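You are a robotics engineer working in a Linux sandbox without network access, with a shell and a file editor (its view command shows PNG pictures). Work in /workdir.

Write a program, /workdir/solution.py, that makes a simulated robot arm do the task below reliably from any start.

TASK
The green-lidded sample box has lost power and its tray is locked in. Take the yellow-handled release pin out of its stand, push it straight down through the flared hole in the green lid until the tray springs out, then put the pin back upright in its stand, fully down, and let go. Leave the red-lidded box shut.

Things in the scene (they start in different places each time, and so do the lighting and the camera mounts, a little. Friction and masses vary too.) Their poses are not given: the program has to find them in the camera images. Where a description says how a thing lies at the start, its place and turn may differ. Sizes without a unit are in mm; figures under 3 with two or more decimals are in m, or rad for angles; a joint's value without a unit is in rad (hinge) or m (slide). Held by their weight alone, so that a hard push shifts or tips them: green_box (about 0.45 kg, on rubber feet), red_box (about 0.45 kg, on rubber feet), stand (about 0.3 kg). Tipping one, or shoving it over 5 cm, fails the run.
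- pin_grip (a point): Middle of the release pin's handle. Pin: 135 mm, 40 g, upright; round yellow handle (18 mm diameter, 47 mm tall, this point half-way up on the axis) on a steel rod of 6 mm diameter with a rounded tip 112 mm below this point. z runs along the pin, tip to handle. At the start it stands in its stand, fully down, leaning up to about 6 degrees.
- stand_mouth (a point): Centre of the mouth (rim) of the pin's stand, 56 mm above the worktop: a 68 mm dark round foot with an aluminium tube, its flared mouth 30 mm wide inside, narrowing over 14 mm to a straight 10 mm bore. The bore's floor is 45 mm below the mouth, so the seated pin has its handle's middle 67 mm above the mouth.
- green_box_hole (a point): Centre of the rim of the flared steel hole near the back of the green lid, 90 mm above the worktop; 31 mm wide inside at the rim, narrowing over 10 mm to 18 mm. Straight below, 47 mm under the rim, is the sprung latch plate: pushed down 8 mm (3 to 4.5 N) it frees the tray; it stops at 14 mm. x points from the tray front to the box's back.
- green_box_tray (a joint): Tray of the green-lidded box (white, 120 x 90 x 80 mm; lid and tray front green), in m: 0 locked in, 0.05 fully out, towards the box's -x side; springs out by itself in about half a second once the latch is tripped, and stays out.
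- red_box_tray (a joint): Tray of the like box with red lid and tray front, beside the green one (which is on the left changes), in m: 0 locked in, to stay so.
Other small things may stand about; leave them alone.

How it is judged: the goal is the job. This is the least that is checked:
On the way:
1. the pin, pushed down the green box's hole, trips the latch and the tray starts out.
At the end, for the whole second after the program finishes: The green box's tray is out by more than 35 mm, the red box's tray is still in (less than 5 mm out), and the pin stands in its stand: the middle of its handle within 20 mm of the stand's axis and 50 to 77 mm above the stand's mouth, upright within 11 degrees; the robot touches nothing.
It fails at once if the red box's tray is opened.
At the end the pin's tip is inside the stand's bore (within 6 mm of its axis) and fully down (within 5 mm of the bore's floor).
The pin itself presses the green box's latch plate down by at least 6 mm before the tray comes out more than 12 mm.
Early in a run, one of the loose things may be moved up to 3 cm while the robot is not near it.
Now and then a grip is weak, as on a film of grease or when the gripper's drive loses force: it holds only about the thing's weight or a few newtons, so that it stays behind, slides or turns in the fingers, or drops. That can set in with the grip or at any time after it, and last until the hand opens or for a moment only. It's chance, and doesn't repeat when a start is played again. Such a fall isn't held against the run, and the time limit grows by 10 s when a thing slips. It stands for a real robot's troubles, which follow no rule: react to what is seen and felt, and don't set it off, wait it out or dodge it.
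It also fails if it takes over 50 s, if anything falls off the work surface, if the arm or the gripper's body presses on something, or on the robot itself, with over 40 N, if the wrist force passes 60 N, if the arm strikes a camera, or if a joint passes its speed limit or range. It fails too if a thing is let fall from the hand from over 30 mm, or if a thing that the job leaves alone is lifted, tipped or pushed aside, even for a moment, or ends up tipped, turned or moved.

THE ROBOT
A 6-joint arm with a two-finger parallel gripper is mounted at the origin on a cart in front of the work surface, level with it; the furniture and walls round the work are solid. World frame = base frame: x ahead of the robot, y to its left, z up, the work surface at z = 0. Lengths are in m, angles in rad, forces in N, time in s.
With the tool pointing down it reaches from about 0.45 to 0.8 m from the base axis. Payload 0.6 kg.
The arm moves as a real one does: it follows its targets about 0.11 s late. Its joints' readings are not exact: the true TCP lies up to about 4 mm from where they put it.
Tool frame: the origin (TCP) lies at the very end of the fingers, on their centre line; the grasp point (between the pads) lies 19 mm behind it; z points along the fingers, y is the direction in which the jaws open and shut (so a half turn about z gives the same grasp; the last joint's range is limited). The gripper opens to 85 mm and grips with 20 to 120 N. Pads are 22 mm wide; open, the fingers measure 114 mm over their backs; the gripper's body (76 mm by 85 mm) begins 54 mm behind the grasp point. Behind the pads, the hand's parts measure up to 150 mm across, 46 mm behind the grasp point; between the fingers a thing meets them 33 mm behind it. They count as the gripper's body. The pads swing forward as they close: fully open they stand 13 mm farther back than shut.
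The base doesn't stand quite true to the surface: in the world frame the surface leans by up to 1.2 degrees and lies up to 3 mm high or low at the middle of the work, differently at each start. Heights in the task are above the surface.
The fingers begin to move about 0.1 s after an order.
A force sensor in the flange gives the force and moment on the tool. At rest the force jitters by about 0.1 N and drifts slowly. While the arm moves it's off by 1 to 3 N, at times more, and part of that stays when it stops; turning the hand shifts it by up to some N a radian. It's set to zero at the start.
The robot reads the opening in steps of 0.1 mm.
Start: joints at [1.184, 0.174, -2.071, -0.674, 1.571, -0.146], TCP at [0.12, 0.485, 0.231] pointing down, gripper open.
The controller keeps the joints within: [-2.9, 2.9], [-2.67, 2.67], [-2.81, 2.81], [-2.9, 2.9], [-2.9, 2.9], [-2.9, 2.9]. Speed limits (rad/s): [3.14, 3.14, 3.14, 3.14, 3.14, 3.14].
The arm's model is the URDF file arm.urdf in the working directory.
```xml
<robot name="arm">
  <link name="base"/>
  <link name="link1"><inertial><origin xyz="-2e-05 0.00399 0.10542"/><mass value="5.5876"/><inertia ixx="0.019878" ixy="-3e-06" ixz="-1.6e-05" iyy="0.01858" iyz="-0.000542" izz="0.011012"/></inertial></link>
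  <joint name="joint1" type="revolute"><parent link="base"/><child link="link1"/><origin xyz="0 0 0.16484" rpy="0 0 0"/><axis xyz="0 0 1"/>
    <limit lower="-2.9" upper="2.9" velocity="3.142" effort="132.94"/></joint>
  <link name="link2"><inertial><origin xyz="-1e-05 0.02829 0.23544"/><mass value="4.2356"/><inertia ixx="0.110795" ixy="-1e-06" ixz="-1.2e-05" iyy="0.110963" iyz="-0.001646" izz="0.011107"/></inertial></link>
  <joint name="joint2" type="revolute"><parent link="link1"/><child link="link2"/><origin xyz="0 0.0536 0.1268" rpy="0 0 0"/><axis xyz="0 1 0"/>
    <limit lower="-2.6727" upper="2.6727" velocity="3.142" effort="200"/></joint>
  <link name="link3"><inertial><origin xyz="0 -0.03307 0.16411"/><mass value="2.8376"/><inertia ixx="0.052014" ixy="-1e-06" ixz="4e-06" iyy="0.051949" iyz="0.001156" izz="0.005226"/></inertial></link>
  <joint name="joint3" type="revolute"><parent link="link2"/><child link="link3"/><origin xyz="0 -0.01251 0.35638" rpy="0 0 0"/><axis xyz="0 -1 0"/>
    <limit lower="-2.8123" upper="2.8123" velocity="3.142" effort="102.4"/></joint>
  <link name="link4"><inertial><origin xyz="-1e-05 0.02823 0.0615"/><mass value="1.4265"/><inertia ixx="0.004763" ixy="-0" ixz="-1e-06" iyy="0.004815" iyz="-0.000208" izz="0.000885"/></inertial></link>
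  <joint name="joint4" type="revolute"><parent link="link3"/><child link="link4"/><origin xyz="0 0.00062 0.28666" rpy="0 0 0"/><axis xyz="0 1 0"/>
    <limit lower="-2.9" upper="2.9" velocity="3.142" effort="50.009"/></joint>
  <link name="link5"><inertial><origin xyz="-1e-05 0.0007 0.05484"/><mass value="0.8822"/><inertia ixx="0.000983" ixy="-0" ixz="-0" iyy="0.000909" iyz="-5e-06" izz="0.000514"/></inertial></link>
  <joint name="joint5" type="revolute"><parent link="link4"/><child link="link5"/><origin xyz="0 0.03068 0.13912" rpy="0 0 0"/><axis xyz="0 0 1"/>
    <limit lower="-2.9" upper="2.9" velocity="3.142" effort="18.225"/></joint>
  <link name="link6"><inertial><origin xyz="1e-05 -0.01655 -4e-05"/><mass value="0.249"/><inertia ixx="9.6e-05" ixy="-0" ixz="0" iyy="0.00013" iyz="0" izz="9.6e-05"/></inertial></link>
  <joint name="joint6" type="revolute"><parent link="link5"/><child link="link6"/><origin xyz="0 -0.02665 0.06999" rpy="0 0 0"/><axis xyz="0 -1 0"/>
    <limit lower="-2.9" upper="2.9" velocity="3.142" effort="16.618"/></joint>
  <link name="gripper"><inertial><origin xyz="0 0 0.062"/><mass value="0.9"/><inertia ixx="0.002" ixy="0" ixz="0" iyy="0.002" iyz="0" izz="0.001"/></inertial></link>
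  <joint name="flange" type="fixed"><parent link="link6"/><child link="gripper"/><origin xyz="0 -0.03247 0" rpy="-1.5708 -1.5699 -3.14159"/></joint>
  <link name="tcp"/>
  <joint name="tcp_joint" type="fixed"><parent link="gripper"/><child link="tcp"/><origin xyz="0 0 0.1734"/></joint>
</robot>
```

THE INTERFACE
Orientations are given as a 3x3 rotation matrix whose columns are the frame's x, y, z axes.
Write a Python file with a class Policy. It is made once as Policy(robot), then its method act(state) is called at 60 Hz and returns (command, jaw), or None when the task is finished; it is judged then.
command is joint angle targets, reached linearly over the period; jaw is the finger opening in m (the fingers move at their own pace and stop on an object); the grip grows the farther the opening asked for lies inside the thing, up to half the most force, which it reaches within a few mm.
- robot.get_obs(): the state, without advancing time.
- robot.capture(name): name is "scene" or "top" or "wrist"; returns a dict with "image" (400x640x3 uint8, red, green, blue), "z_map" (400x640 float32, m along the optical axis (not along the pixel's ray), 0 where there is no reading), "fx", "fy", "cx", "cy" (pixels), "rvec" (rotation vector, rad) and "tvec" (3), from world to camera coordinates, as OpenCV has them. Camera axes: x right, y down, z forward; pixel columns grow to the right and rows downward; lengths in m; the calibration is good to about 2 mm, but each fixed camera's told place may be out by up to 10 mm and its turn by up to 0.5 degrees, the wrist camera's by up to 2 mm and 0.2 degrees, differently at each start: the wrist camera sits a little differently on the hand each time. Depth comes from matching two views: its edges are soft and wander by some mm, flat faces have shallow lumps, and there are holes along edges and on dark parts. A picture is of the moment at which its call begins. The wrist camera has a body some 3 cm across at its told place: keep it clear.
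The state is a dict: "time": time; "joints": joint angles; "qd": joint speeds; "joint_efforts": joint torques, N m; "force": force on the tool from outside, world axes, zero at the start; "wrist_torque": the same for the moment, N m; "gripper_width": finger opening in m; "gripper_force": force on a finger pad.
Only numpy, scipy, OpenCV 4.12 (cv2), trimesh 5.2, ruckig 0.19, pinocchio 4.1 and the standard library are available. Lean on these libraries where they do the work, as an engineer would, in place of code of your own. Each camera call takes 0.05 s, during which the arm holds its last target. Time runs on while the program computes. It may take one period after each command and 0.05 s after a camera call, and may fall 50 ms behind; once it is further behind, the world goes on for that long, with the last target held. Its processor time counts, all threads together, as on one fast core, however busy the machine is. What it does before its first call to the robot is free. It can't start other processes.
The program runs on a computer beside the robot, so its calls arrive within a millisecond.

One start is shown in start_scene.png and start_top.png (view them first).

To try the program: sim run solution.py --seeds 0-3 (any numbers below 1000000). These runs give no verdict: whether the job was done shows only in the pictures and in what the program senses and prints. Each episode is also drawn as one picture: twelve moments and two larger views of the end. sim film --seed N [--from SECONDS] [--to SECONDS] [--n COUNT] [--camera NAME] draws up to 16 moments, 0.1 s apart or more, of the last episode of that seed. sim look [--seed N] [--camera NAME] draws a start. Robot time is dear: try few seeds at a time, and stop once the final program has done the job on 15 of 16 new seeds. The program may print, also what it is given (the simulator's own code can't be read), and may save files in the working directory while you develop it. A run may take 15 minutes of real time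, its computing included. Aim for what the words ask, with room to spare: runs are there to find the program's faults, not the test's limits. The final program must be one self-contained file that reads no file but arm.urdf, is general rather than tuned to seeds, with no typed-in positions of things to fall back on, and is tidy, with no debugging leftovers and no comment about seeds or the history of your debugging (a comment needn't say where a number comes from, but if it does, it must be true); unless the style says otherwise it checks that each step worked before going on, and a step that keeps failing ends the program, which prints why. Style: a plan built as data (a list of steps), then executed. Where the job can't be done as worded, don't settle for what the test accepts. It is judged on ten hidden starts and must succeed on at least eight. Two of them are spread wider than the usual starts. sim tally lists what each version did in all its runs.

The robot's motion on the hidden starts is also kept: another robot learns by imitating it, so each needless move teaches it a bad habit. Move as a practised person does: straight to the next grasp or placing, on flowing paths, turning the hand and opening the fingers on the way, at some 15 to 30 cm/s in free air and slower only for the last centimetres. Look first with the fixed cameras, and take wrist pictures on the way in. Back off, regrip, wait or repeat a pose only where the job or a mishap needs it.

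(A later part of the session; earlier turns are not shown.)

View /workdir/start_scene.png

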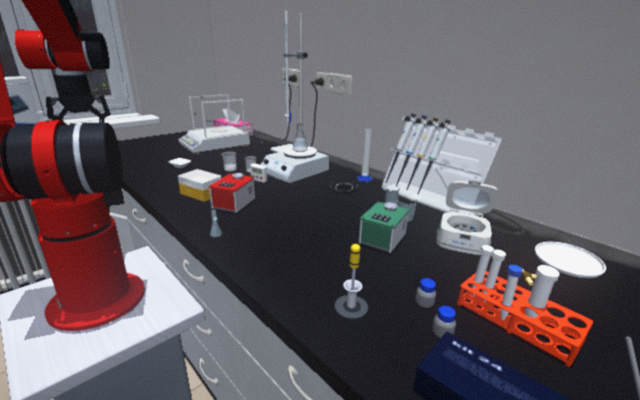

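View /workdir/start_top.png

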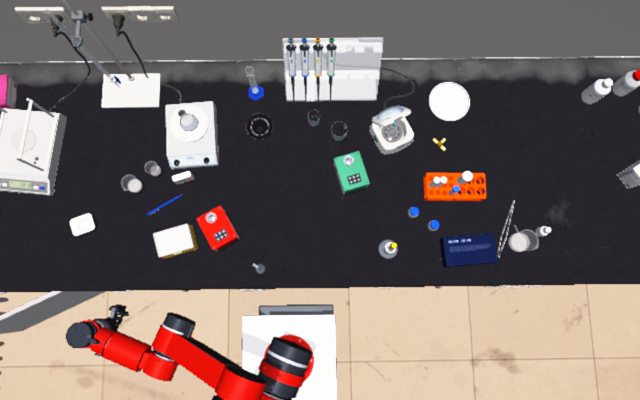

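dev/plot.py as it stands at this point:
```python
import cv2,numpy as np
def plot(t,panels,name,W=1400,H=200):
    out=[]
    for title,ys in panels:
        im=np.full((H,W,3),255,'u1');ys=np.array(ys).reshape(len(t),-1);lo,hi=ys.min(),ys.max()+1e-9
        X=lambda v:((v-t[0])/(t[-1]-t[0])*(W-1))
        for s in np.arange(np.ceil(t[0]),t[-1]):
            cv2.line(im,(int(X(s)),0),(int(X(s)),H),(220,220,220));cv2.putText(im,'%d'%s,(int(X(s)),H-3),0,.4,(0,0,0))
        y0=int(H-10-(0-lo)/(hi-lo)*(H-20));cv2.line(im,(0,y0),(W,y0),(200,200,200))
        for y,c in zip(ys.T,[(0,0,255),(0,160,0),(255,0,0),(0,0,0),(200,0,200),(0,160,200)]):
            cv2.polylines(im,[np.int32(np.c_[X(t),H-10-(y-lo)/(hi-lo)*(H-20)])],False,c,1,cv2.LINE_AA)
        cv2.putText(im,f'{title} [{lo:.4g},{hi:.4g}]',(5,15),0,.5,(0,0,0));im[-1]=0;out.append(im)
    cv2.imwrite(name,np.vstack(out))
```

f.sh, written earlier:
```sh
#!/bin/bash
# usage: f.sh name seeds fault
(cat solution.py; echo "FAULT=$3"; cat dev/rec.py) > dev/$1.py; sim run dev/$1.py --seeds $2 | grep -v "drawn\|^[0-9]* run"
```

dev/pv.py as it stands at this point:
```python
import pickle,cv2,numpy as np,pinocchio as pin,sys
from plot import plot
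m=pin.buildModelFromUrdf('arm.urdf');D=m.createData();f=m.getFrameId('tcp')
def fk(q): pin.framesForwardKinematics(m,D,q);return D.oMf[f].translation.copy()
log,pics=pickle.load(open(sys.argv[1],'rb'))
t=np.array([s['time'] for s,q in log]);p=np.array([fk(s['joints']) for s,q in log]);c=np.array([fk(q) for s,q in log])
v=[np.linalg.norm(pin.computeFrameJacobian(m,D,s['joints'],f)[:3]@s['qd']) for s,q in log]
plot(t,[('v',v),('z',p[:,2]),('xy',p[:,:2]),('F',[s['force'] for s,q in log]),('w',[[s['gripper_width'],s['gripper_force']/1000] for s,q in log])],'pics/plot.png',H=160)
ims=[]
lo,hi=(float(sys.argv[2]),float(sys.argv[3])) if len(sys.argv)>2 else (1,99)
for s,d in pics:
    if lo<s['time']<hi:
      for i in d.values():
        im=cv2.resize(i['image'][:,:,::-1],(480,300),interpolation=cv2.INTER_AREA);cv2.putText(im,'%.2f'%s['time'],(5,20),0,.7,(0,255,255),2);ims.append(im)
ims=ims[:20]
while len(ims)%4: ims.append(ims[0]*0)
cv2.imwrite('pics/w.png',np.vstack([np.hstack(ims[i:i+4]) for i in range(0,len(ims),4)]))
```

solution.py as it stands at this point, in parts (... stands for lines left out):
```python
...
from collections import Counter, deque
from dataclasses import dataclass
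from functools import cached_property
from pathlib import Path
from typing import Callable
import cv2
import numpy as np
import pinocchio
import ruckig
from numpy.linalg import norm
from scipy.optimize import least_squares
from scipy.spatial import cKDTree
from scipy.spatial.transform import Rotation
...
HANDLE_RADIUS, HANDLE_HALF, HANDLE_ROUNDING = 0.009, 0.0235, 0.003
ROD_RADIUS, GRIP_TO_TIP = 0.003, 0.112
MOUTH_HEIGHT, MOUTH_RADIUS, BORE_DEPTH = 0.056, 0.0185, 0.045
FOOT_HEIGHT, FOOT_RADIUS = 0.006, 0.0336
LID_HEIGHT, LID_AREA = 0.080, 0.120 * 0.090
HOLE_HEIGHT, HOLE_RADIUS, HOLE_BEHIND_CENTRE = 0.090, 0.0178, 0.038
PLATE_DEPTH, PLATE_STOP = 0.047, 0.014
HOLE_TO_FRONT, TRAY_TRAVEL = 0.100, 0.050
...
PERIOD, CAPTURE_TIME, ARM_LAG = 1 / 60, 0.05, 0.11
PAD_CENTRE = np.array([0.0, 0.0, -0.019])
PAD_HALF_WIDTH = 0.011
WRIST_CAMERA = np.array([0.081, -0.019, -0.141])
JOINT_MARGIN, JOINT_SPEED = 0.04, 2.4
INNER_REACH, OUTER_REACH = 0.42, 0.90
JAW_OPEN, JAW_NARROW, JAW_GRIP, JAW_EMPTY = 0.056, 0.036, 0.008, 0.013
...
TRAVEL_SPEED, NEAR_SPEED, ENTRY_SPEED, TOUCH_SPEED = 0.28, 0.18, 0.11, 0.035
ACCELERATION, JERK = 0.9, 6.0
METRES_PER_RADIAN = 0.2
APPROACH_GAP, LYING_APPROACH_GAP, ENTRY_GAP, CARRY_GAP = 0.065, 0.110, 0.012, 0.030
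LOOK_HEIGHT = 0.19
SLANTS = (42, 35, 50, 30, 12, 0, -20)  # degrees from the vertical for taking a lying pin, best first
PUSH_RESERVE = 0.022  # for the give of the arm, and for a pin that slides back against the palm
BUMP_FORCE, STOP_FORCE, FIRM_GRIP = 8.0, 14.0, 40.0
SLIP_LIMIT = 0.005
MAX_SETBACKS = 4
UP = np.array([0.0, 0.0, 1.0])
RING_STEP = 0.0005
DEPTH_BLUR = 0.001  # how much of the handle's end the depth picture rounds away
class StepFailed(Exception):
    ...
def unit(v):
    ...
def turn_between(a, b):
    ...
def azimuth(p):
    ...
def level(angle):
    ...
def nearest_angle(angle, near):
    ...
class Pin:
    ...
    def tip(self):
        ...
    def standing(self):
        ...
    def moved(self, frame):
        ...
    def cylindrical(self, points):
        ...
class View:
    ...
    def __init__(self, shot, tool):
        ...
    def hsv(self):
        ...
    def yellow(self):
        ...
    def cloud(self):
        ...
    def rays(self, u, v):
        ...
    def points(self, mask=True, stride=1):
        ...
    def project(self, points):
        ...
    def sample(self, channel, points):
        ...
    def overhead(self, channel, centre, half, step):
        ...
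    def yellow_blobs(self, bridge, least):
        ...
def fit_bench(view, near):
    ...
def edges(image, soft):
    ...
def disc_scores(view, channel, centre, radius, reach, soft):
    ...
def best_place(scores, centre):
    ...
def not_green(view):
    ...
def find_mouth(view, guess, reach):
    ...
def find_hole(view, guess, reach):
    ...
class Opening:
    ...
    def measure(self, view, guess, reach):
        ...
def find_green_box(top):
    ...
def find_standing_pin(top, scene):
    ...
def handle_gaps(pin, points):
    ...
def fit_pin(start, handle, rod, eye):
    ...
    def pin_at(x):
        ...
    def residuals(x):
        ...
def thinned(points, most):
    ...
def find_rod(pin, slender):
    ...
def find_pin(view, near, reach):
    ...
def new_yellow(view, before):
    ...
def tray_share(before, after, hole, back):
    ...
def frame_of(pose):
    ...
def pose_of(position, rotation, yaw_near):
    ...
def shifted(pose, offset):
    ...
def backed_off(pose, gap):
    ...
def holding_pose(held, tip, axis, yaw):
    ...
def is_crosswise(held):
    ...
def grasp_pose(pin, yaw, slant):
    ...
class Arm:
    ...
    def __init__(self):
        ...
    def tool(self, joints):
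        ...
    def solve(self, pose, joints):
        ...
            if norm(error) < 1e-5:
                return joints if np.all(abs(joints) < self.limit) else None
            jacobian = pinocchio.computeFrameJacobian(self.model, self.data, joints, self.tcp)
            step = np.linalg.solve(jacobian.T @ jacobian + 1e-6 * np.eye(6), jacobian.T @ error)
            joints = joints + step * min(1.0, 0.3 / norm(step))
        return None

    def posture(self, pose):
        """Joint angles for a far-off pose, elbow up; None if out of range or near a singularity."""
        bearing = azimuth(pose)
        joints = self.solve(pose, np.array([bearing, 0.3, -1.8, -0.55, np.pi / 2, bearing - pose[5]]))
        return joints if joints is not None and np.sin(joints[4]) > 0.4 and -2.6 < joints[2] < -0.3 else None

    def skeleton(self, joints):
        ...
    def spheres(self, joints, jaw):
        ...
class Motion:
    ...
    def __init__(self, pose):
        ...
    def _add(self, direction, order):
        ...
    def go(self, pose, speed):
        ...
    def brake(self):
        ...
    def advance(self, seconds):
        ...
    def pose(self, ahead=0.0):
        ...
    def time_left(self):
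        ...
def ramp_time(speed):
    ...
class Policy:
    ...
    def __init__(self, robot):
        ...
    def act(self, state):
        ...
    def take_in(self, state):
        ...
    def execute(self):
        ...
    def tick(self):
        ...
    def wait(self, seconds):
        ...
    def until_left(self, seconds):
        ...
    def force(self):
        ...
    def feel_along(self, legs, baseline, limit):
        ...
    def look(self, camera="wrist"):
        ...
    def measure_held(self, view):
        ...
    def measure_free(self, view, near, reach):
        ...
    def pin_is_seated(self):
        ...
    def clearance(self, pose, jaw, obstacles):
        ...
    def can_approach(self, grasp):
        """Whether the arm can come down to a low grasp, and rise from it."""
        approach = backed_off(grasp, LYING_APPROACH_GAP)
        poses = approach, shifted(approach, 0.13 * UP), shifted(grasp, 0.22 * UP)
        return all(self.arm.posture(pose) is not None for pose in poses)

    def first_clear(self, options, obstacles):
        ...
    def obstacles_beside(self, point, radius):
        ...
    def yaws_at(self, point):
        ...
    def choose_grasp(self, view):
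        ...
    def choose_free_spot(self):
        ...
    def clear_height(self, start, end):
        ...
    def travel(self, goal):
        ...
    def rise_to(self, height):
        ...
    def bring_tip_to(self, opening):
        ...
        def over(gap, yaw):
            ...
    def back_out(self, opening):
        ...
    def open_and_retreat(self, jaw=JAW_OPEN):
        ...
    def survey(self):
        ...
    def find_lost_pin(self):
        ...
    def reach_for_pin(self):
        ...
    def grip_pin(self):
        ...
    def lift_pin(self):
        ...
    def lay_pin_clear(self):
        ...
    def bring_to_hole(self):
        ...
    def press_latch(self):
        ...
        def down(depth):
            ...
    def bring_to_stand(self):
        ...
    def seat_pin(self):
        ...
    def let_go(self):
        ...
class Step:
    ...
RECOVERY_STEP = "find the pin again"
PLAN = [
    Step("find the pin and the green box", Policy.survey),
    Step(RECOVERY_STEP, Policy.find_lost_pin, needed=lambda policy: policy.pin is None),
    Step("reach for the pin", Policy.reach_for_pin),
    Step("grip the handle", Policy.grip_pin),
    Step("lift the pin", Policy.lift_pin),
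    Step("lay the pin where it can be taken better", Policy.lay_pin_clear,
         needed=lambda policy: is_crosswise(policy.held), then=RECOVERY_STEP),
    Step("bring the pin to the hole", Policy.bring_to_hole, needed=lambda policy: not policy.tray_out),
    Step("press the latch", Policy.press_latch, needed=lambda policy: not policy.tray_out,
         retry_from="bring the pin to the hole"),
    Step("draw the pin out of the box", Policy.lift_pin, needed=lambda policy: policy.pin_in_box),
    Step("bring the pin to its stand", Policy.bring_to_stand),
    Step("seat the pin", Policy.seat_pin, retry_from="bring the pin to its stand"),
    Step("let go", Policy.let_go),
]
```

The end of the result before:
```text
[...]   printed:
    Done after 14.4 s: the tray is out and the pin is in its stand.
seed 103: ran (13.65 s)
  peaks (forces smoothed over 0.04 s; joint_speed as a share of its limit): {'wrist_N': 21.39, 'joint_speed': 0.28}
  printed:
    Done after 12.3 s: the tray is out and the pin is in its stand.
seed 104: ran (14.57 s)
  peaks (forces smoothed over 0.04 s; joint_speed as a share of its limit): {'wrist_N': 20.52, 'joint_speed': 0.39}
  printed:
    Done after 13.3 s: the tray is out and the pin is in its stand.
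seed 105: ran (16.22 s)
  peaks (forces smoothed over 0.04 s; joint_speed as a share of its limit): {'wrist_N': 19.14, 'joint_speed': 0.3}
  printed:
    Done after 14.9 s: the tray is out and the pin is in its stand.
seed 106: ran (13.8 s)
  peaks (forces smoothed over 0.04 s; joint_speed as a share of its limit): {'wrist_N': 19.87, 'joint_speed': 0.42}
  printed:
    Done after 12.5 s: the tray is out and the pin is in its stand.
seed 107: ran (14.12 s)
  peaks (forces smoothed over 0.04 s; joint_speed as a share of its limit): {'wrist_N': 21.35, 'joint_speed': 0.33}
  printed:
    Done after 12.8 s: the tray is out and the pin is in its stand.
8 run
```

```bash
cd /workdir; cat > dev/ends.py <<'E'
import cv2,numpy as np,sys,glob,os
ims=[]
for k in range(int(sys.argv[1]),int(sys.argv[2])+1):
    f=max(glob.glob(f'pics/film_*_{k}.png'),key=os.path.getmtime);im=cv2.imread(f)[675:]
    im=np.hstack([cv2.resize(im[:,:600],(400,300)),im[60:360,750:1110]]);cv2.putText(im,str(k),(5,40),0,1,(0,255,255),2);ims.append(im)
cv2.imwrite('pics/ends.png',np.vstack([np.hstack(ims[i:i+2]) for i in range(0,len(ims),2)]))
E
python dev/ends.py 100 107; mv data/run_* old/; dev/f.sh run 101 None; cat > dev/pj.py <<'E'
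import sys;sys.path.insert(0,'.')
from solution import *
import pickle
from plot import plot
A=Arm();log,pics=pickle.load(open(sys.argv[1],'rb'));t=np.array([s['time'] for s,q in log])
P=np.array([pose_of((T:=A.tool(q)).translation,T.rotation,0) for s,q in log])
v=[norm(pinocchio.computeFrameJacobian(A.model,A.data,s['joints'],A.tcp)[:3]@s['qd']) for s,q in log]
plot(t,[('v',v),('qd',[s['qd'] for s,q in log]),('q6',[s['joints'][5] for s,q in log]),('tilt',P[:,3:5]),('xyz',P[:,:3]),('F',[s['force'] for s,q in log])],'pics/plot.png',H=160);print([round(s['time'],2) for s,d in pics])
E
python dev/pj.py data/run_*
```

View /workdir/pics/ends.png

View /workdir/pics/plot.png

```text
seed 101: ran (13.87 s)
  peaks (forces smoothed over 0.04 s; joint_speed as a share of its limit): {'wrist_N': 19.41, 'joint_speed': 0.47}
  printed:
    0.00 find the pin and the g ; 0.13 reach for the pin ; 4.57 grip the handle ; 4.95 lift the pin [-0.5 -0.2 93.4]; 5.38 bring the pin to the h [ 0.8  1.4 93.7]; 6.92 press the latch [-0.2  1.  93.9];    tray 0.9777777777777777
    8.55 draw the pin out of th [-1.   1.9 93.7]; 8.98 bring the pin to its s [ 0.1  0.7 93.8]; 10.45 seat the pin [-0.1  0.4 93.8]; 11.52 let go [-0.1  0.4 93.8]; Done after 12.6 s: the tray is out and the pin is in its stand.
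    data/run_16125_3307.pkl cpu 0.037 weak 2 [4.9] [11.6]
[0.02, 0.08, 3.18, 3.6, 5.33, 6.5, 6.87, 6.93, 8.43, 8.5, 8.93, 9.93, 10.4, 12.48]
```

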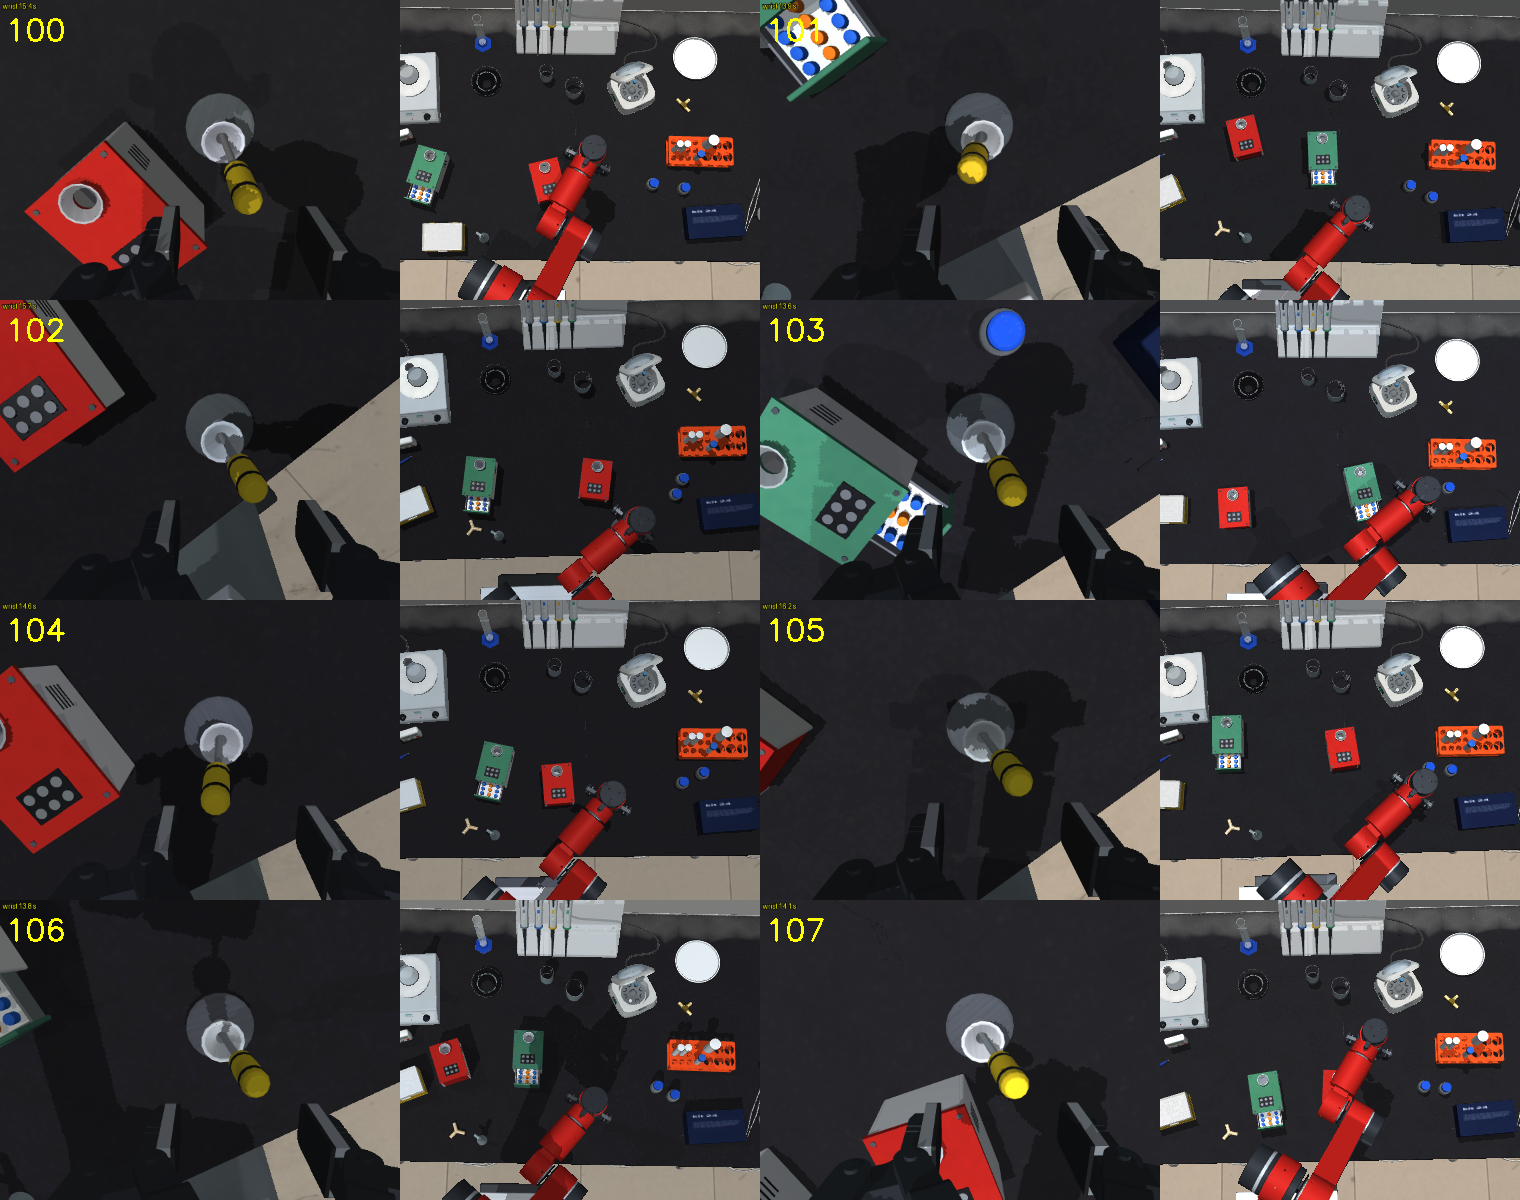

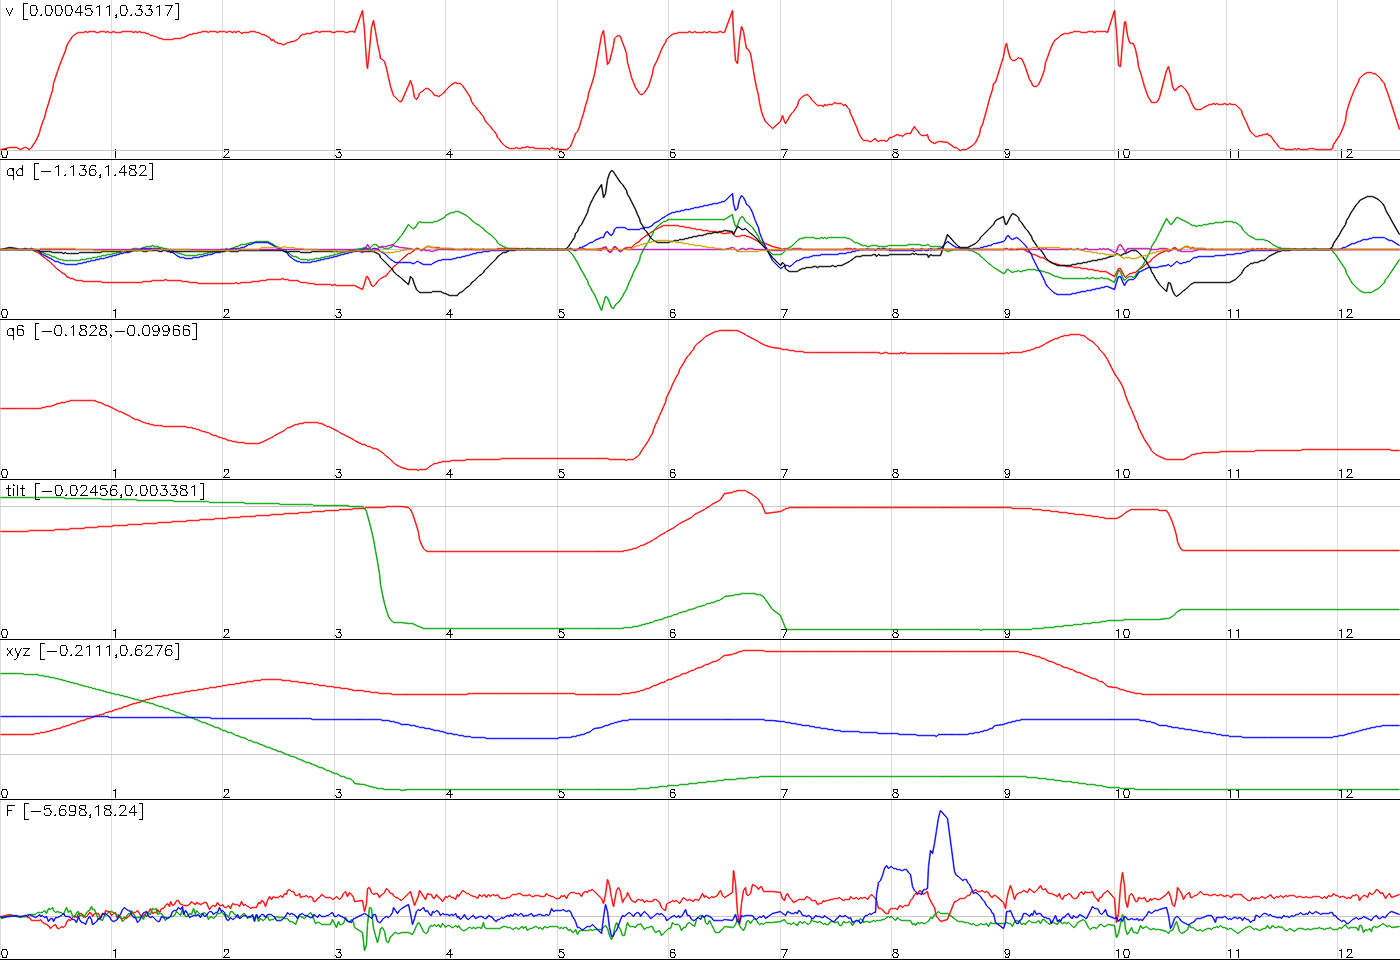

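```bash
cd /workdir; python - <<'E'
s=open('solution.py').read()
def rep(a,b):
    global s
    assert a in s,a
    s=s.replace(a,b)
rep('''    def posture(self, pose):
        """Joint angles for a far-off pose, elbow up; None if out of range or near a singularity."""''','''    def posture(self, pose, fold=2.75):
        """Joint angles for a far-off pose, elbow up and folded by no more than `fold`; None if the
        pose is out of range or near a singularity."""''')
rep("-2.6 < joints[2]","-fold < joints[2]")
rep("self.arm.posture(pose) is not None for pose in poses","self.arm.posture(pose, fold=2.62) is not None for pose in poses")
open('solution.py','w').write(s)
E
python - <<'E'
import sys;sys.path.insert(0,'.')
from solution import *
import pickle,glob
log,_=pickle.load(open(glob.glob('data/run_*')[0],'rb'));print('min j3',min(s['joints'][2] for s,q in log))
A=Arm()
for r in (.35,.36,.38,.41,.6,.75,.8,.82):
    print(r,[None if (q:=A.posture(np.r_[r*level(a)[:2],z,0,0,a])) is None else round(q[2],2) for a in(-1.1,.9) for z in(.1,.22)])
E
python -m pyflakes solution.py 2>/dev/null; awk 'length>120{print FILENAME": "FNR": "length}' solution.py; cat solution.py
```

```text
min j3 -2.5437191297834345
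0.35 [None, np.float64(-2.52), None, np.float64(-2.52)]
0.36 [np.float64(-2.73), np.float64(-2.49), np.float64(-2.73), np.float64(-2.49)]
0.38 [np.float64(-2.66), np.float64(-2.44), np.float64(-2.66), np.float64(-2.44)]
0.41 [np.float64(-2.55), np.float64(-2.36), np.float64(-2.55), np.float64(-2.36)]
0.6 [np.float64(-1.86), np.float64(-1.74), np.float64(-1.86), np.float64(-1.74)]
0.75 [np.float64(-1.16), np.float64(-1.03), np.float64(-1.16), np.float64(-1.03)]
0.8 [np.float64(-0.83), np.float64(-0.66), np.float64(-0.83), np.float64(-0.66)]
0.82 [np.float64(-0.66), np.float64(-0.43), np.float64(-0.66), np.float64(-0.43)]
"""Release the green sample box's tray with the release pin, and put the pin back in its stand.

The fixed cameras give rough places. Wrist pictures taken on the way in give the exact ones, and
the pin's pose in the fingers. PLAN, at the end of the file, lists the steps; Policy executes it.
"""
from collections import Counter, deque
from dataclasses import dataclass
from functools import cached_property
from pathlib import Path
from typing import Callable

import cv2
import numpy as np
import pinocchio
import ruckig
from numpy.linalg import norm
from scipy.optimize import least_squares
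from scipy.spatial import cKDTree
from scipy.spatial.transform import Rotation

cv2.setNumThreads(1)

# The things (m).
HANDLE_RADIUS, HANDLE_HALF, HANDLE_ROUNDING = 0.009, 0.0235, 0.003
ROD_RADIUS, GRIP_TO_TIP = 0.003, 0.112
MOUTH_HEIGHT, MOUTH_RADIUS, BORE_DEPTH = 0.056, 0.0185, 0.045
FOOT_HEIGHT, FOOT_RADIUS = 0.006, 0.0336
LID_HEIGHT, LID_AREA = 0.080, 0.120 * 0.090
HOLE_HEIGHT, HOLE_RADIUS, HOLE_BEHIND_CENTRE = 0.090, 0.0178, 0.038
PLATE_DEPTH, PLATE_STOP = 0.047, 0.014
HOLE_TO_FRONT, TRAY_TRAVEL = 0.100, 0.050

# The robot (m, rad, s).
PERIOD, CAPTURE_TIME, ARM_LAG = 1 / 60, 0.05, 0.11
PAD_CENTRE = np.array([0.0, 0.0, -0.019])
PAD_HALF_WIDTH = 0.011
WRIST_CAMERA = np.array([0.081, -0.019, -0.141])
JOINT_MARGIN, JOINT_SPEED = 0.04, 2.4
INNER_REACH, OUTER_REACH = 0.42, 0.90
JAW_OPEN, JAW_NARROW, JAW_GRIP, JAW_EMPTY = 0.056, 0.036, 0.008, 0.013

# How it moves (m, s, N).
TRAVEL_SPEED, NEAR_SPEED, ENTRY_SPEED, TOUCH_SPEED = 0.28, 0.18, 0.11, 0.035
ACCELERATION, JERK = 0.9, 6.0
METRES_PER_RADIAN = 0.2
APPROACH_GAP, LYING_APPROACH_GAP, ENTRY_GAP, CARRY_GAP = 0.065, 0.110, 0.012, 0.030
LOOK_HEIGHT = 0.19
SLANTS = (42, 35, 50, 30, 12, 0, -20)  # degrees from the vertical for taking a lying pin, best first
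PUSH_RESERVE = 0.022  # for the give of the arm, and for a pin that slides back against the palm
BUMP_FORCE, STOP_FORCE, FIRM_GRIP = 8.0, 14.0, 40.0
SLIP_LIMIT = 0.005
MAX_SETBACKS = 4

UP = np.array([0.0, 0.0, 1.0])
RING_STEP = 0.0005
DEPTH_BLUR = 0.001  # how much of the handle's end the depth picture rounds away


class StepFailed(Exception):
    """A step did not have the effect it should have."""


def unit(v):
    return v / norm(v, axis=-1, keepdims=True)


def turn_between(a, b):
    """The smallest rotation that takes direction a to direction b."""
    return Rotation.align_vectors([b], [a])[0]


def azimuth(p):
    return np.arctan2(p[1], p[0])


def level(angle):
    return np.array([np.cos(angle), np.sin(angle), 0.0])


def nearest_angle(angle, near):
    return near + (angle - near + np.pi) % (2 * np.pi) - np.pi


@dataclass
class Pin:
    """The middle of the pin's handle, and the direction from its tip to its handle."""
    grip: np.ndarray
    axis: np.ndarray

    @property
    def tip(self):
        return self.grip - GRIP_TO_TIP * self.axis

    @property
    def standing(self):
        return self.axis[2] > np.sin(np.radians(55))

    def moved(self, frame):
        return Pin(frame.translation + frame.rotation @ self.grip, frame.rotation @ self.axis)

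    def cylindrical(self, points):
        """Each point's place along the axis, and its offset square to it."""
        along = (points - self.grip) @ self.axis
        return along, points - self.grip - np.outer(along, self.axis)


# ------------------------------------------------------------------------------------- seeing

class View:
    """One colour and depth picture, with the tool's frame at that moment."""

    def __init__(self, shot, tool):
        self.rgb, self.depth, self.tool = shot["image"], shot["z_map"], tool
        self.focal = shot["fx"]
        rotation = cv2.Rodrigues(np.asarray(shot["rvec"], float))[0]
        self.eye = -rotation.T @ np.ravel(shot["tvec"])
        self.lens = np.array([[shot["fx"], 0, shot["cx"]], [0, shot["fy"], shot["cy"]], [0, 0, 1]]) @ rotation

    @cached_property
    def hsv(self):
        return cv2.cvtColor(self.rgb, cv2.COLOR_RGB2HSV)

    @cached_property
    def yellow(self):
        return cv2.inRange(self.hsv, (19, 70, 45), (36, 255, 255))

    @cached_property
    def cloud(self):
        return self.points(stride=5)

    def rays(self, u, v):
        return np.stack([u, v, np.ones_like(u)], -1) @ np.linalg.inv(self.lens).T

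    def points(self, mask=True, stride=1):
        v, u = np.nonzero(np.logical_and(self.depth > 0, mask)[::stride, ::stride])
        v, u = v * stride, u * stride
        return self.eye + self.rays(u, v) * self.depth[v, u, None]

    def project(self, points):
        """Pixels and depths of world points."""
        h = (points - self.eye) @ self.lens.T
        return h[..., :2] / h[..., 2:], h[..., 2]

    def sample(self, channel, points):
        """The channel's values at a grid of world points."""
        return cv2.remap(channel, np.float32(self.project(points)[0]), None, cv2.INTER_NEAREST)

    def overhead(self, channel, centre, half, step):
        """The channel redrawn on a level square round centre: columns along x, rows along y."""
        corner = centre - [half * step, half * step, 0]
        warp = self.lens @ np.c_[[step, 0, 0], [0, step, 0], corner - self.eye]
        return cv2.warpPerspective(channel, warp, (2 * half + 1,) * 2, borderMode=cv2.BORDER_REPLICATE,
                                   flags=cv2.INTER_LINEAR | cv2.WARP_INVERSE_MAP)

    def yellow_blobs(self, bridge, least):
        """Masks of the yellow patches, joined across gaps such as the handle's dark rings."""
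        joined = cv2.morphologyEx(self.yellow, cv2.MORPH_CLOSE, np.ones((bridge, bridge), np.uint8))
        count, labels, stats, _ = cv2.connectedComponentsWithStats(joined)
        return [(labels == i) & (self.yellow > 0) for i in range(1, count)
                if stats[i, cv2.CC_STAT_AREA] >= least]


def fit_bench(view, near):
    """The point of the worktop under `near`, and the worktop's normal."""
    points = view.cloud[(norm(view.cloud[:, :2] - near[:2], axis=1) < 0.35) & (abs(view.cloud[:, 2]) < 0.04)]
    if len(points) < 100:
        raise StepFailed("the worktop is not in sight")
    design = np.c_[points[:, :2] - near[:2], np.ones(len(points))]
    plane = np.array([0, 0, np.percentile(points[:, 2], 40)])
    for tolerance in (0.012, 0.006, 0.004):
        close = abs(design @ plane - points[:, 2]) < tolerance
        plane = np.linalg.lstsq(design[close], points[close, 2], rcond=None)[0]
    return np.r_[near[:2], plane[2]], unit(np.r_[-plane[:2], 1])


def edges(image, soft):
    """The image's gradient, scaled so that any clear edge has a length near 1."""
    image = cv2.GaussianBlur(np.float32(image), (0, 0), 1.0)
    gx, gy = (cv2.Sobel(image, cv2.CV_32F, *order, scale=1 / 8) for order in ((1, 0), (0, 1)))
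    length = np.sqrt(gx * gx + gy * gy + soft * soft)
    return cv2.merge([gx / length, gy / length])


def disc_scores(view, channel, centre, radius, reach, soft):
    """How well a level disc, higher in `channel` than its surroundings, fits each place round centre."""
    size = int(radius / RING_STEP) + 5
    gradient = edges(view.overhead(channel, centre, int(reach / RING_STEP) + size, RING_STEP), soft)
    y, x = np.mgrid[-size:size + 1, -size:size + 1]
    distance = np.hypot(x, y) + 1e-9
    weight = np.exp(-0.5 * (distance - radius / RING_STEP) ** 2)
    template = -np.dstack([x, y]) * (weight / distance / weight.sum())[..., None]
    return cv2.matchTemplate(gradient, np.float32(template), cv2.TM_CCORR)


def best_place(scores, centre):
    _, score, _, at = cv2.minMaxLoc(scores)
    return centre + np.r_[(np.array(at) - len(scores) // 2) * RING_STEP, 0], score


def not_green(view):
    red, green = np.float32(view.rgb[..., 0]), np.float32(view.rgb[..., 1])
    return 255 * (red - green) / (green + 10)


def find_mouth(view, guess, reach):
    """The centre of the stand's mouth, from its rim and its foot; None if they are not seen."""
    base, up = fit_bench(view, guess)
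    grey = np.ascontiguousarray(view.rgb[..., 1])
    rim = disc_scores(view, grey, base + MOUTH_HEIGHT * up, MOUTH_RADIUS, reach, soft=4)
    foot = disc_scores(view, grey, base + FOOT_HEIGHT * up, FOOT_RADIUS, reach, soft=4)
    mouth, score = best_place(0.6 * rim + 0.4 * foot, base + MOUTH_HEIGHT * up)
    return mouth if score > 0.4 else None


def find_hole(view, guess, reach):
    """The centre of the green lid's hole, from its rim's colour and relief; None if it is not seen."""
    base, up = fit_bench(view, guess)
    centre = base + HOLE_HEIGHT * up
    colour = disc_scores(view, not_green(view), centre, HOLE_RADIUS, reach, soft=3)
    relief = disc_scores(view, -1000 * cv2.medianBlur(view.depth, 5), centre, HOLE_RADIUS, reach, soft=0.5)
    hole, score = best_place(0.7 * colour + 0.3 * relief, centre)
    return hole if score > 0.4 else None


@dataclass
class Opening:
    """A funnel that takes the pin: the centre of its rim, how deep the tip goes, and how to find it."""
    rim: np.ndarray
    depth: float
    find: Callable
    measured: bool = False

    def measure(self, view, guess, reach):
        rim = self.find(view, guess, reach)
        if rim is not None:
            self.rim, self.measured = rim, True
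        return rim is not None


def find_green_box(top):
    """The green lid's hole and the direction from the box's front to its back, from overhead."""
    step, half = 0.002, int(OUTER_REACH / 0.002)
    green = top.overhead(cv2.inRange(top.hsv, (62, 40, 30), (92, 255, 255)), LID_HEIGHT * UP, half, step)
    outlines = cv2.findContours(np.uint8(green > 127), cv2.RETR_EXTERNAL, cv2.CHAIN_APPROX_SIMPLE)[0]
    lids = [outline for outline in outlines if 0.6 < cv2.contourArea(outline) * step ** 2 / LID_AREA < 1.8]
    if not lids:
        raise StepFailed("no green lid is in sight")
    middle, (width, height), angle = cv2.minAreaRect(max(lids, key=cv2.contourArea))
    angle = np.radians(angle + (90 if height > width else 0))
    centre = np.r_[(np.array(middle) - half) * step, HOLE_HEIGHT]
    channel, ends = not_green(top), []
    for back in (level(angle), -level(angle)):
        guess = centre + HOLE_BEHIND_CENTRE * back
        ends.append((*best_place(disc_scores(top, channel, guess, HOLE_RADIUS, 0.008, soft=6), guess), back))
    hole, _, back = max(ends, key=lambda end: end[1])
    return hole, back


def find_standing_pin(top, scene):
    """The yellow spot seen from overhead that the side view shows at the height of the handle."""
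    height = MOUTH_HEIGHT - BORE_DEPTH + GRIP_TO_TIP
    gap_to_yellow = cv2.distanceTransform(255 - scene.yellow, cv2.DIST_L2, 3)
    found = []
    for blob in top.yellow_blobs(bridge=3, least=8):
        v, u = np.nonzero(blob)
        ray = top.rays(u.mean(), v.mean())
        grip = top.eye + ray * (height - top.eye[2]) / ray[2]
        if norm(grip[:2]) > OUTER_REACH or grip[0] < 0:
            continue
        pixel, depth = scene.project(grip)
        u, v = np.int32(np.clip(pixel, 0, np.array(blob.shape[::-1]) - 1))
        confirmed = gap_to_yellow[v, u] * depth / scene.focal < 0.025
        found.append((confirmed, np.mean(top.hsv[blob][:, 0]), grip))
    if not found:
        raise StepFailed("no yellow handle is in sight")
    return Pin(max(found, key=lambda spot: spot[:2])[2], UP)


def handle_gaps(pin, points):
    """Signed distances of points from the handle's surface."""
    along, across = pin.cylindrical(points)
    side = norm(across, axis=1) - HANDLE_RADIUS + HANDLE_ROUNDING
    end = abs(along) - (HANDLE_HALF - DEPTH_BLUR) + HANDLE_ROUNDING
    return (np.hypot(np.maximum(side, 0), np.maximum(end, 0)) + np.minimum(np.maximum(side, end), 0)
            - HANDLE_ROUNDING)


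def fit_pin(start, handle, rod, eye):
    """The pin that best fits depth points on its handle and on the near side of its rod."""
    sideways = np.linalg.svd(start.axis[None])[2][1:]

    def pin_at(x):
        return Pin(start.grip + x[:3] / 1000, unit(start.axis + x[3:] @ sideways / 100))

    def residuals(x):
        pin = pin_at(x)
        facing = unit(pin.cylindrical(eye[None])[1])
        rod_gaps = pin.cylindrical(rod)[1] - 0.75 * ROD_RADIUS * facing
        return 1000 * np.r_[handle_gaps(pin, handle), rod_gaps.ravel(), 1e-4 * x]

    return pin_at(least_squares(residuals, np.zeros(5), loss="soft_l1", ftol=1e-3, max_nfev=12).x)


def thinned(points, most):
    return points[::len(points) // most + 1]


def find_rod(pin, slender):
    """Of the slender points near the handle's axis, either way, the longest run in one direction."""
    offsets = slender - pin.grip
    length = norm(offsets, axis=1)
    rod = thinned(slender[(length > 0.032) & (length < GRIP_TO_TIP) & (abs(offsets @ pin.axis) > 0.96 * length)], 400)
    if len(rod) == 0:
        return rod
    directions, length = unit(rod - pin.grip), norm(rod - pin.grip, axis=1)
    agree = directions @ directions.T > np.cos(0.05)
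    stretch = np.int32(length / 0.004)[:, None] == np.arange(int(GRIP_TO_TIP / 0.004))
    return thinned(rod[agree[np.argmax(np.log1p(np.float32(agree) @ np.float32(stretch)).sum(axis=1))]], 100)


def find_pin(view, near, reach):
    """The pin's pose from a wrist picture, if its handle is within `reach` of `near`; else None."""
    blobs = [view.points(blob) for blob in view.yellow_blobs(bridge=13, least=150)]
    blobs = [(norm(np.median(points, axis=0) - near), thinned(points, 200)) for points in blobs if len(points) > 80]
    filled = cv2.morphologyEx(view.depth, cv2.MORPH_CLOSE, np.ones((35, 35), np.uint8))
    slender = view.points((filled - view.depth > 0.004) & (view.yellow == 0))
    x, y, z = ((slender - view.tool.translation) @ view.tool.rotation).T
    slender = slender[(z > 0.005) | ((x > 0.025) & (abs(y) < 0.008))]  # leaves out the hand itself
    for distance, handle in sorted(blobs, key=lambda blob: blob[0]):
        middle = np.median(handle, axis=0)
        handle = handle[norm(handle - middle, axis=1) < 0.045]
        if distance > reach or len(handle) < 40:
            continue
        longest = np.linalg.svd(handle - handle.mean(axis=0), full_matrices=False)[2][0]
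        centre = handle.mean(axis=0) + 0.7 * HANDLE_RADIUS * unit(middle - view.eye)
        pin = fit_pin(Pin(centre, longest * np.copysign(1, longest[2])), handle, np.empty((0, 3)), view.eye)
        rod = find_rod(pin, slender)
< truncated lines 347-746 >
...otion.goal[:2], axis=1))]:
            spot[2] = self.mouth.rim[2] - MOUTH_HEIGHT - (spot - self.mouth.rim)[:2] @ self.up[:2]
            for yaw in self.yaws_at(spot)[::2]:
                pin = Pin(spot + (HANDLE_RADIUS + 0.002) * UP, unit(0.05 * UP - level(yaw)))
                line = np.linspace(pin.tip, pin.grip + 0.04 * pin.axis, 8)[:, :2]
                if things_plan.query(line)[0].min() < 0.045 or bench_plan.query(line)[0].max() > 0.006:
                    continue
                laying = holding_pose(self.held, pin.tip, pin.axis, yaw)
                regrasp = grasp_pose(pin, yaw, np.radians(SLANTS[0]))
                if all(self.clearance(pose, JAW_NARROW, obstacles) > 0.015 and self.can_approach(pose)
                       for pose in (regrasp, laying)):
                    return laying
        raise StepFailed("there is no free spot to lay the pin")

    def clear_height(self, start, end):
        """A height that passes over everything between two places, stray depth readings aside."""
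        line = np.linspace(start[:2], end[:2], 20)
        under = np.sort(self.obstacles[cKDTree(line).query(self.obstacles[:, :2])[0] < 0.05, 2])
        return max([HOLE_HEIGHT, *under[-10:-9]]) + CARRY_GAP

    # Movements that several steps share.

    def travel(self, goal):
        """Set off for `goal`: straight, or in a curve round the base where the line passes too near it."""
        start = self.motion.goal
        distances = norm(np.linspace(start[:2], goal[:2], 11), axis=1)
        if distances.min() < min(INNER_REACH, distances[0], distances[-1]) - 0.02:
            for share in (1 / 3, 2 / 3):
                via = start + share * (goal - start)
                via[:2] = (INNER_REACH + 0.04) * level(azimuth(start) + share * (azimuth(goal) - azimuth(start)))[:2]
                self.motion.go(via, TRAVEL_SPEED)
                yield from self.until_left(ramp_time(TRAVEL_SPEED))
        self.motion.go(goal, TRAVEL_SPEED)

    def rise_to(self, height):
        if height > self.motion.goal[2]:
            self.motion.go(shifted(self.motion.goal, (height - self.motion.goal[2]) * UP), TRAVEL_SPEED)

    def bring_tip_to(self, opening):
        """Carry the pin, upright, to just over the opening, measuring both on the way in."""
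        def over(gap, yaw):
            return holding_pose(self.held, opening.rim + gap * self.up, self.up, yaw)

        options = ((over(-opening.depth, yaw), JAW_NARROW, yaw) for yaw in self.yaws_at(opening.rim))
        yaw = self.first_clear(options, cKDTree(self.obstacles_beside(opening.rim, 0.06)))[2]
        tip_height = self.clear_height(self.motion.goal, opening.rim)
        carry_gap = tip_height - opening.rim[2]
        self.rise_to(over(carry_gap, yaw)[2])
        while self.held.moved(frame_of(self.motion.pose())).tip[2] < tip_height - 0.04 and self.motion.time_left() > 0:
            yield from self.tick()
        yield from self.travel(over(carry_gap, yaw))
        yield from self.until_left(0.5)
        view = yield from self.look()
        self.measure_held(view)
        opening.measure(view, opening.rim, 0.06)
        self.motion.go(over(carry_gap, yaw), NEAR_SPEED)
        yield from self.until_left(0.35)
        self.motion.go(over(ENTRY_GAP, yaw), NEAR_SPEED)
        for left in (0.37, 0.1, 0.0, 0.0):
            yield from self.until_left(left)
            view = yield from self.look()
            self.measure_held(view)
            seen = opening.measure(view, opening.rim, 0.06)
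            correction = norm((over(ENTRY_GAP, yaw) - self.motion.goal)[:3])
            self.motion.go(over(ENTRY_GAP, yaw), NEAR_SPEED)
            # A slanted hand may not have the opening in view; the earlier measurement then stands.
            if correction < 0.005 and (seen or (opening.measured and left == 0)):
                return
        raise StepFailed("the pin's tip cannot be lined up with the opening")

    def back_out(self, opening):
        """Lift the pin's tip clear of the opening it is in."""
        tip = self.held.moved(frame_of(self.motion.goal)).tip
        self.motion.go(shifted(self.motion.goal, (opening.rim[2] + CARRY_GAP - tip[2]) * self.up), NEAR_SPEED)
        yield from self.until_left(0.1)

    def open_and_retreat(self, jaw=JAW_OPEN):
        self.held, self.pin, self.jaw = None, None, jaw
        end = self.state["time"] + 1.0
        while self.state["gripper_width"] < 0.75 * jaw and self.state["time"] < end:
            yield from self.tick()
        self.motion.go(backed_off(self.motion.goal, APPROACH_GAP + 0.01), NEAR_SPEED)
        yield from self.until_left(0.1)

    # The steps.

    def survey(self):
        for camera in ("top", "scene"):
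            self.first_views[camera] = yield from self.look(camera)
        top, scene = self.first_views.values()
        rim, self.box_back = find_green_box(top)
        self.pin = find_standing_pin(top, scene)
        self.hole = Opening(rim, PLATE_DEPTH + PLATE_STOP, find_hole)
        self.mouth = Opening(np.r_[self.pin.grip[:2], MOUTH_HEIGHT], BORE_DEPTH, find_mouth)
        base, up = fit_bench(top, rim)
        points = top.points(stride=2)
        points[:, 2] = (points - base) @ up
        points = points[(points[:, 2] > 0.02) & (norm(points[:, :2], axis=1) < OUTER_REACH + 0.2)]
        off_arm = cKDTree(self.arm.skeleton(self.joints)[:, :2]).query(points[:, :2])[0] > 0.15
        off_pin = norm(points[:, :2] - self.pin.grip[:2], axis=1) > 0.035
        self.obstacles = points[off_arm & off_pin]

    def find_lost_pin(self):
        """Look for the pin under the hand, then with the fixed cameras, until it lies still."""
        self.pin_in_box = False
        self.rise_to(LOOK_HEIGHT)
        yield from self.until_left(0.0)
        self.jaw, last = max(self.jaw, JAW_NARROW), None
        for attempt in range(12):
            view = yield from self.look()
            seen = self.measure_free(view, view.tool.translation, 0.5)
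            place = self.pin.grip if seen else None
            for camera, before in self.first_views.items():
                if place is None:
                    place = new_yellow((yield from self.look(camera)), before)
            if place is not None and last is not None and norm(place - last) < (0.003 if seen else 0.012):
                self.pin = self.pin if seen else Pin(place, UP)
                self.pin_seen = seen and norm((place - view.tool.translation)[:2]) < 0.14
                self.finished = self.tray_out and seen and self.pin_is_seated()
                return
            if place is None and attempt == 2:
                # The arm itself may hide the pin: look again, straight down, from higher up.
                self.motion.go(np.r_[self.motion.goal[:2], LOOK_HEIGHT + 0.12, 0, 0, self.motion.goal[5]], TRAVEL_SPEED)
                yield from self.until_left(0.0)
            last = place
            yield from self.wait(0.15)
        raise StepFailed("the pin is nowhere to be seen at rest")

    def reach_for_pin(self):
        if not self.pin_seen:
            hover = np.r_[self.pin.grip[:2], LOOK_HEIGHT + 0.02, 0, 0, azimuth(self.pin.grip)]
            if self.arm.posture(hover) is None:
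                raise StepFailed("the pin is out of reach")
            yield from self.travel(hover)
        for left in (0.5, 0.2, 0.0):
            yield from self.until_left(left)
            view = yield from self.look()
            if self.measure_free(view, self.pin.grip, 0.09):
                break
        else:
            raise StepFailed("the wrist camera does not show the pin")
        self.jaw, yaw, slant = self.choose_grasp(view)
        gap, last_speed = (APPROACH_GAP, ENTRY_SPEED) if self.pin.standing else (LYING_APPROACH_GAP, TOUCH_SPEED)
        approach = backed_off(grasp_pose(self.pin, yaw, slant), gap)
        self.motion.go(np.r_[approach[:2], max(approach[2], self.motion.goal[2]), approach[3:]], TRAVEL_SPEED)
        yield from self.until_left(0.35)
        self.motion.go(approach, NEAR_SPEED)
        for left in (0.37, 0.1, 0.0, 0.0):
            yield from self.until_left(left)
            before = self.pin
            if self.measure_free((yield from self.look()), before.grip, 0.05):
                grasp = grasp_pose(self.pin, yaw, slant)
                self.motion.go(backed_off(grasp, gap), NEAR_SPEED)
                if norm(self.pin.grip - before.grip) < 0.005:
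                    break
        else:
            raise StepFailed("the fingers cannot be lined up with the pin")
        legs = [(backed_off(grasp, 0.012), NEAR_SPEED), (grasp, last_speed)]
        if (yield from self.feel_along(legs, self.force(), STOP_FORCE)):
            if norm((self.motion.goal - grasp)[:3]) > 0.008:
                self.motion.go(backed_off(self.motion.goal, gap), NEAR_SPEED)
                yield from self.until_left(0.0)
                raise StepFailed("the hand bumped into something")
            self.motion.go(shifted(self.motion.goal, 0.002 * UP), TOUCH_SPEED)

    def grip_pin(self):
        opened, self.jaw = self.jaw, JAW_GRIP
        end = self.state["time"] + 0.7
        baseline = self.force()
        while self.state["gripper_force"] < FIRM_GRIP and self.state["time"] < end:
            yield from self.tick()
            if (self.state["force"] - baseline)[2] > BUMP_FORCE and self.motion.time_left() == 0:
                self.rise_to(self.motion.goal[2] + 0.002)  # the closing fingertips have met the worktop
        if abs(self.state["gripper_width"] - 2 * HANDLE_RADIUS) > 0.004 or self.state["gripper_force"] < FIRM_GRIP:
            yield from self.open_and_retreat(opened)
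            raise StepFailed("the fingers have no firm hold on the handle")
        self.held, self.pin = self.pin.moved(self.arm.tool(self.state["joints"]).inverse()), None

    def lift_pin(self):
        """Lift the pin, and see that it comes along. If it slides while an opening still guides its
        tip, set it down again for a new grip."""
        start = self.motion.goal
        pin = self.held.moved(frame_of(start))
        way = pin.axis if pin.axis[2] > 0.65 else UP
        self.motion.go(shifted(start, way * max(HOLE_HEIGHT + CARRY_GAP - pin.tip[2], 0.05) / way[2]), TRAVEL_SPEED)
        while self.motion.pose()[2] < start[2] + 0.035 and self.motion.time_left() > 0:
            yield from self.tick()
        baseline = self.force()
        slid = self.measure_held((yield from self.look()))
        self.pin_in_box = False
        if pin.standing and slid > SLIP_LIMIT:
            self.motion.brake()
            yield from self.feel_along([(shifted(start, slid * way), ENTRY_SPEED)], baseline, BUMP_FORCE)
            yield from self.open_and_retreat()
            raise StepFailed(f"the pin slid {1000 * slid:.0f} mm in the fingers")

    def lay_pin_clear(self):
        laying = self.choose_free_spot()
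        yield from self.until_left(0.2)
        yield from self.travel(np.r_[laying[:2], self.motion.goal[2], laying[3:]])
        yield from self.until_left(0.1)
        legs = [(shifted(laying, 0.012 * UP), NEAR_SPEED), (laying, TOUCH_SPEED)]
        yield from self.feel_along(legs, self.force(), BUMP_FORCE)
        if self.motion.goal[2] - laying[2] > 0.015:
            self.rise_to(HOLE_HEIGHT + CARRY_GAP)
            yield from self.until_left(0.0)
            raise StepFailed("the pin met something above the worktop")
        yield from self.open_and_retreat(JAW_NARROW)

    def bring_to_hole(self):
        yield from self.bring_tip_to(self.hole)

    def press_latch(self):
        """Push the latch plate down until its stop is felt, and see the tray come out."""
        entry, baseline = self.motion.goal, self.force()

        def down(depth):
            return shifted(entry, -(ENTRY_GAP + PLATE_DEPTH + depth) * self.up)

        self.motion.go(down(-0.002), ENTRY_SPEED)
        if self.before_press is None:
            self.before_press = yield from self.look("scene")
        yield from self.feel_along([(down(PLATE_STOP + PUSH_RESERVE), TOUCH_SPEED)], baseline, STOP_FORCE)
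        view = yield from self.look()
        self.measure_held(view)
        pressed = (self.hole.rim - self.held.moved(view.tool).tip) @ self.up - PLATE_DEPTH
        for _ in range(5):
            share = tray_share(self.before_press, (yield from self.look("scene")), self.hole.rim, self.box_back)
            self.tray_out = pressed > PLATE_STOP - 0.003 if share is None else share > 0.4
            if self.tray_out:
                self.pin_in_box = True
                return
            yield from self.wait(0.08)
        yield from self.back_out(self.hole)
        raise StepFailed("the tray did not come out")

    def bring_to_stand(self):
        yield from self.bring_tip_to(self.mouth)

    def seat_pin(self):
        seat = shifted(self.motion.goal, -(ENTRY_GAP + BORE_DEPTH) * self.up)
        legs = [(shifted(seat, 0.006 * self.up), ENTRY_SPEED), (seat, TOUCH_SPEED)]
        yield from self.feel_along(legs, self.force(), BUMP_FORCE)
        if self.motion.goal[2] - seat[2] > 0.015:
            yield from self.back_out(self.mouth)
            raise StepFailed("the pin caught on the stand's mouth")

    def let_go(self):
        handle = self.held.moved(frame_of(self.motion.goal)).grip
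        yield from self.open_and_retreat()
        seen = self.measure_free((yield from self.look()), handle, 0.06)
        yield from self.until_left(0.0)
        if not (seen and self.pin_is_seated()):
            raise StepFailed("the pin does not stand fully down in its stand")


@dataclass
class Step:
    """A step that fails with the pin in hand is taken up again at `retry_from` (by default, itself);
    one that fails with the hand empty leads to RECOVERY_STEP. `then` names the step that follows a
    success, if that is not the next one."""
    name: str
    action: Callable
    needed: Callable = lambda policy: True
    retry_from: str | None = None
    then: str | None = None


RECOVERY_STEP = "find the pin again"
PLAN = [
    Step("find the pin and the green box", Policy.survey),
    Step(RECOVERY_STEP, Policy.find_lost_pin, needed=lambda policy: policy.pin is None),
    Step("reach for the pin", Policy.reach_for_pin),
    Step("grip the handle", Policy.grip_pin),
    Step("lift the pin", Policy.lift_pin),
    Step("lay the pin where it can be taken better", Policy.lay_pin_clear,
         needed=lambda policy: is_crosswise(policy.held), then=RECOVERY_STEP),
    Step("bring the pin to the hole", Policy.bring_to_hole, needed=lambda policy: not policy.tray_out),
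    Step("press the latch", Policy.press_latch, needed=lambda policy: not policy.tray_out,
         retry_from="bring the pin to the hole"),
    Step("draw the pin out of the box", Policy.lift_pin, needed=lambda policy: policy.pin_in_box),
    Step("bring the pin to its stand", Policy.bring_to_stand),
    Step("seat the pin", Policy.seat_pin, retry_from="bring the pin to its stand"),
    Step("let go", Policy.let_go),
]
```

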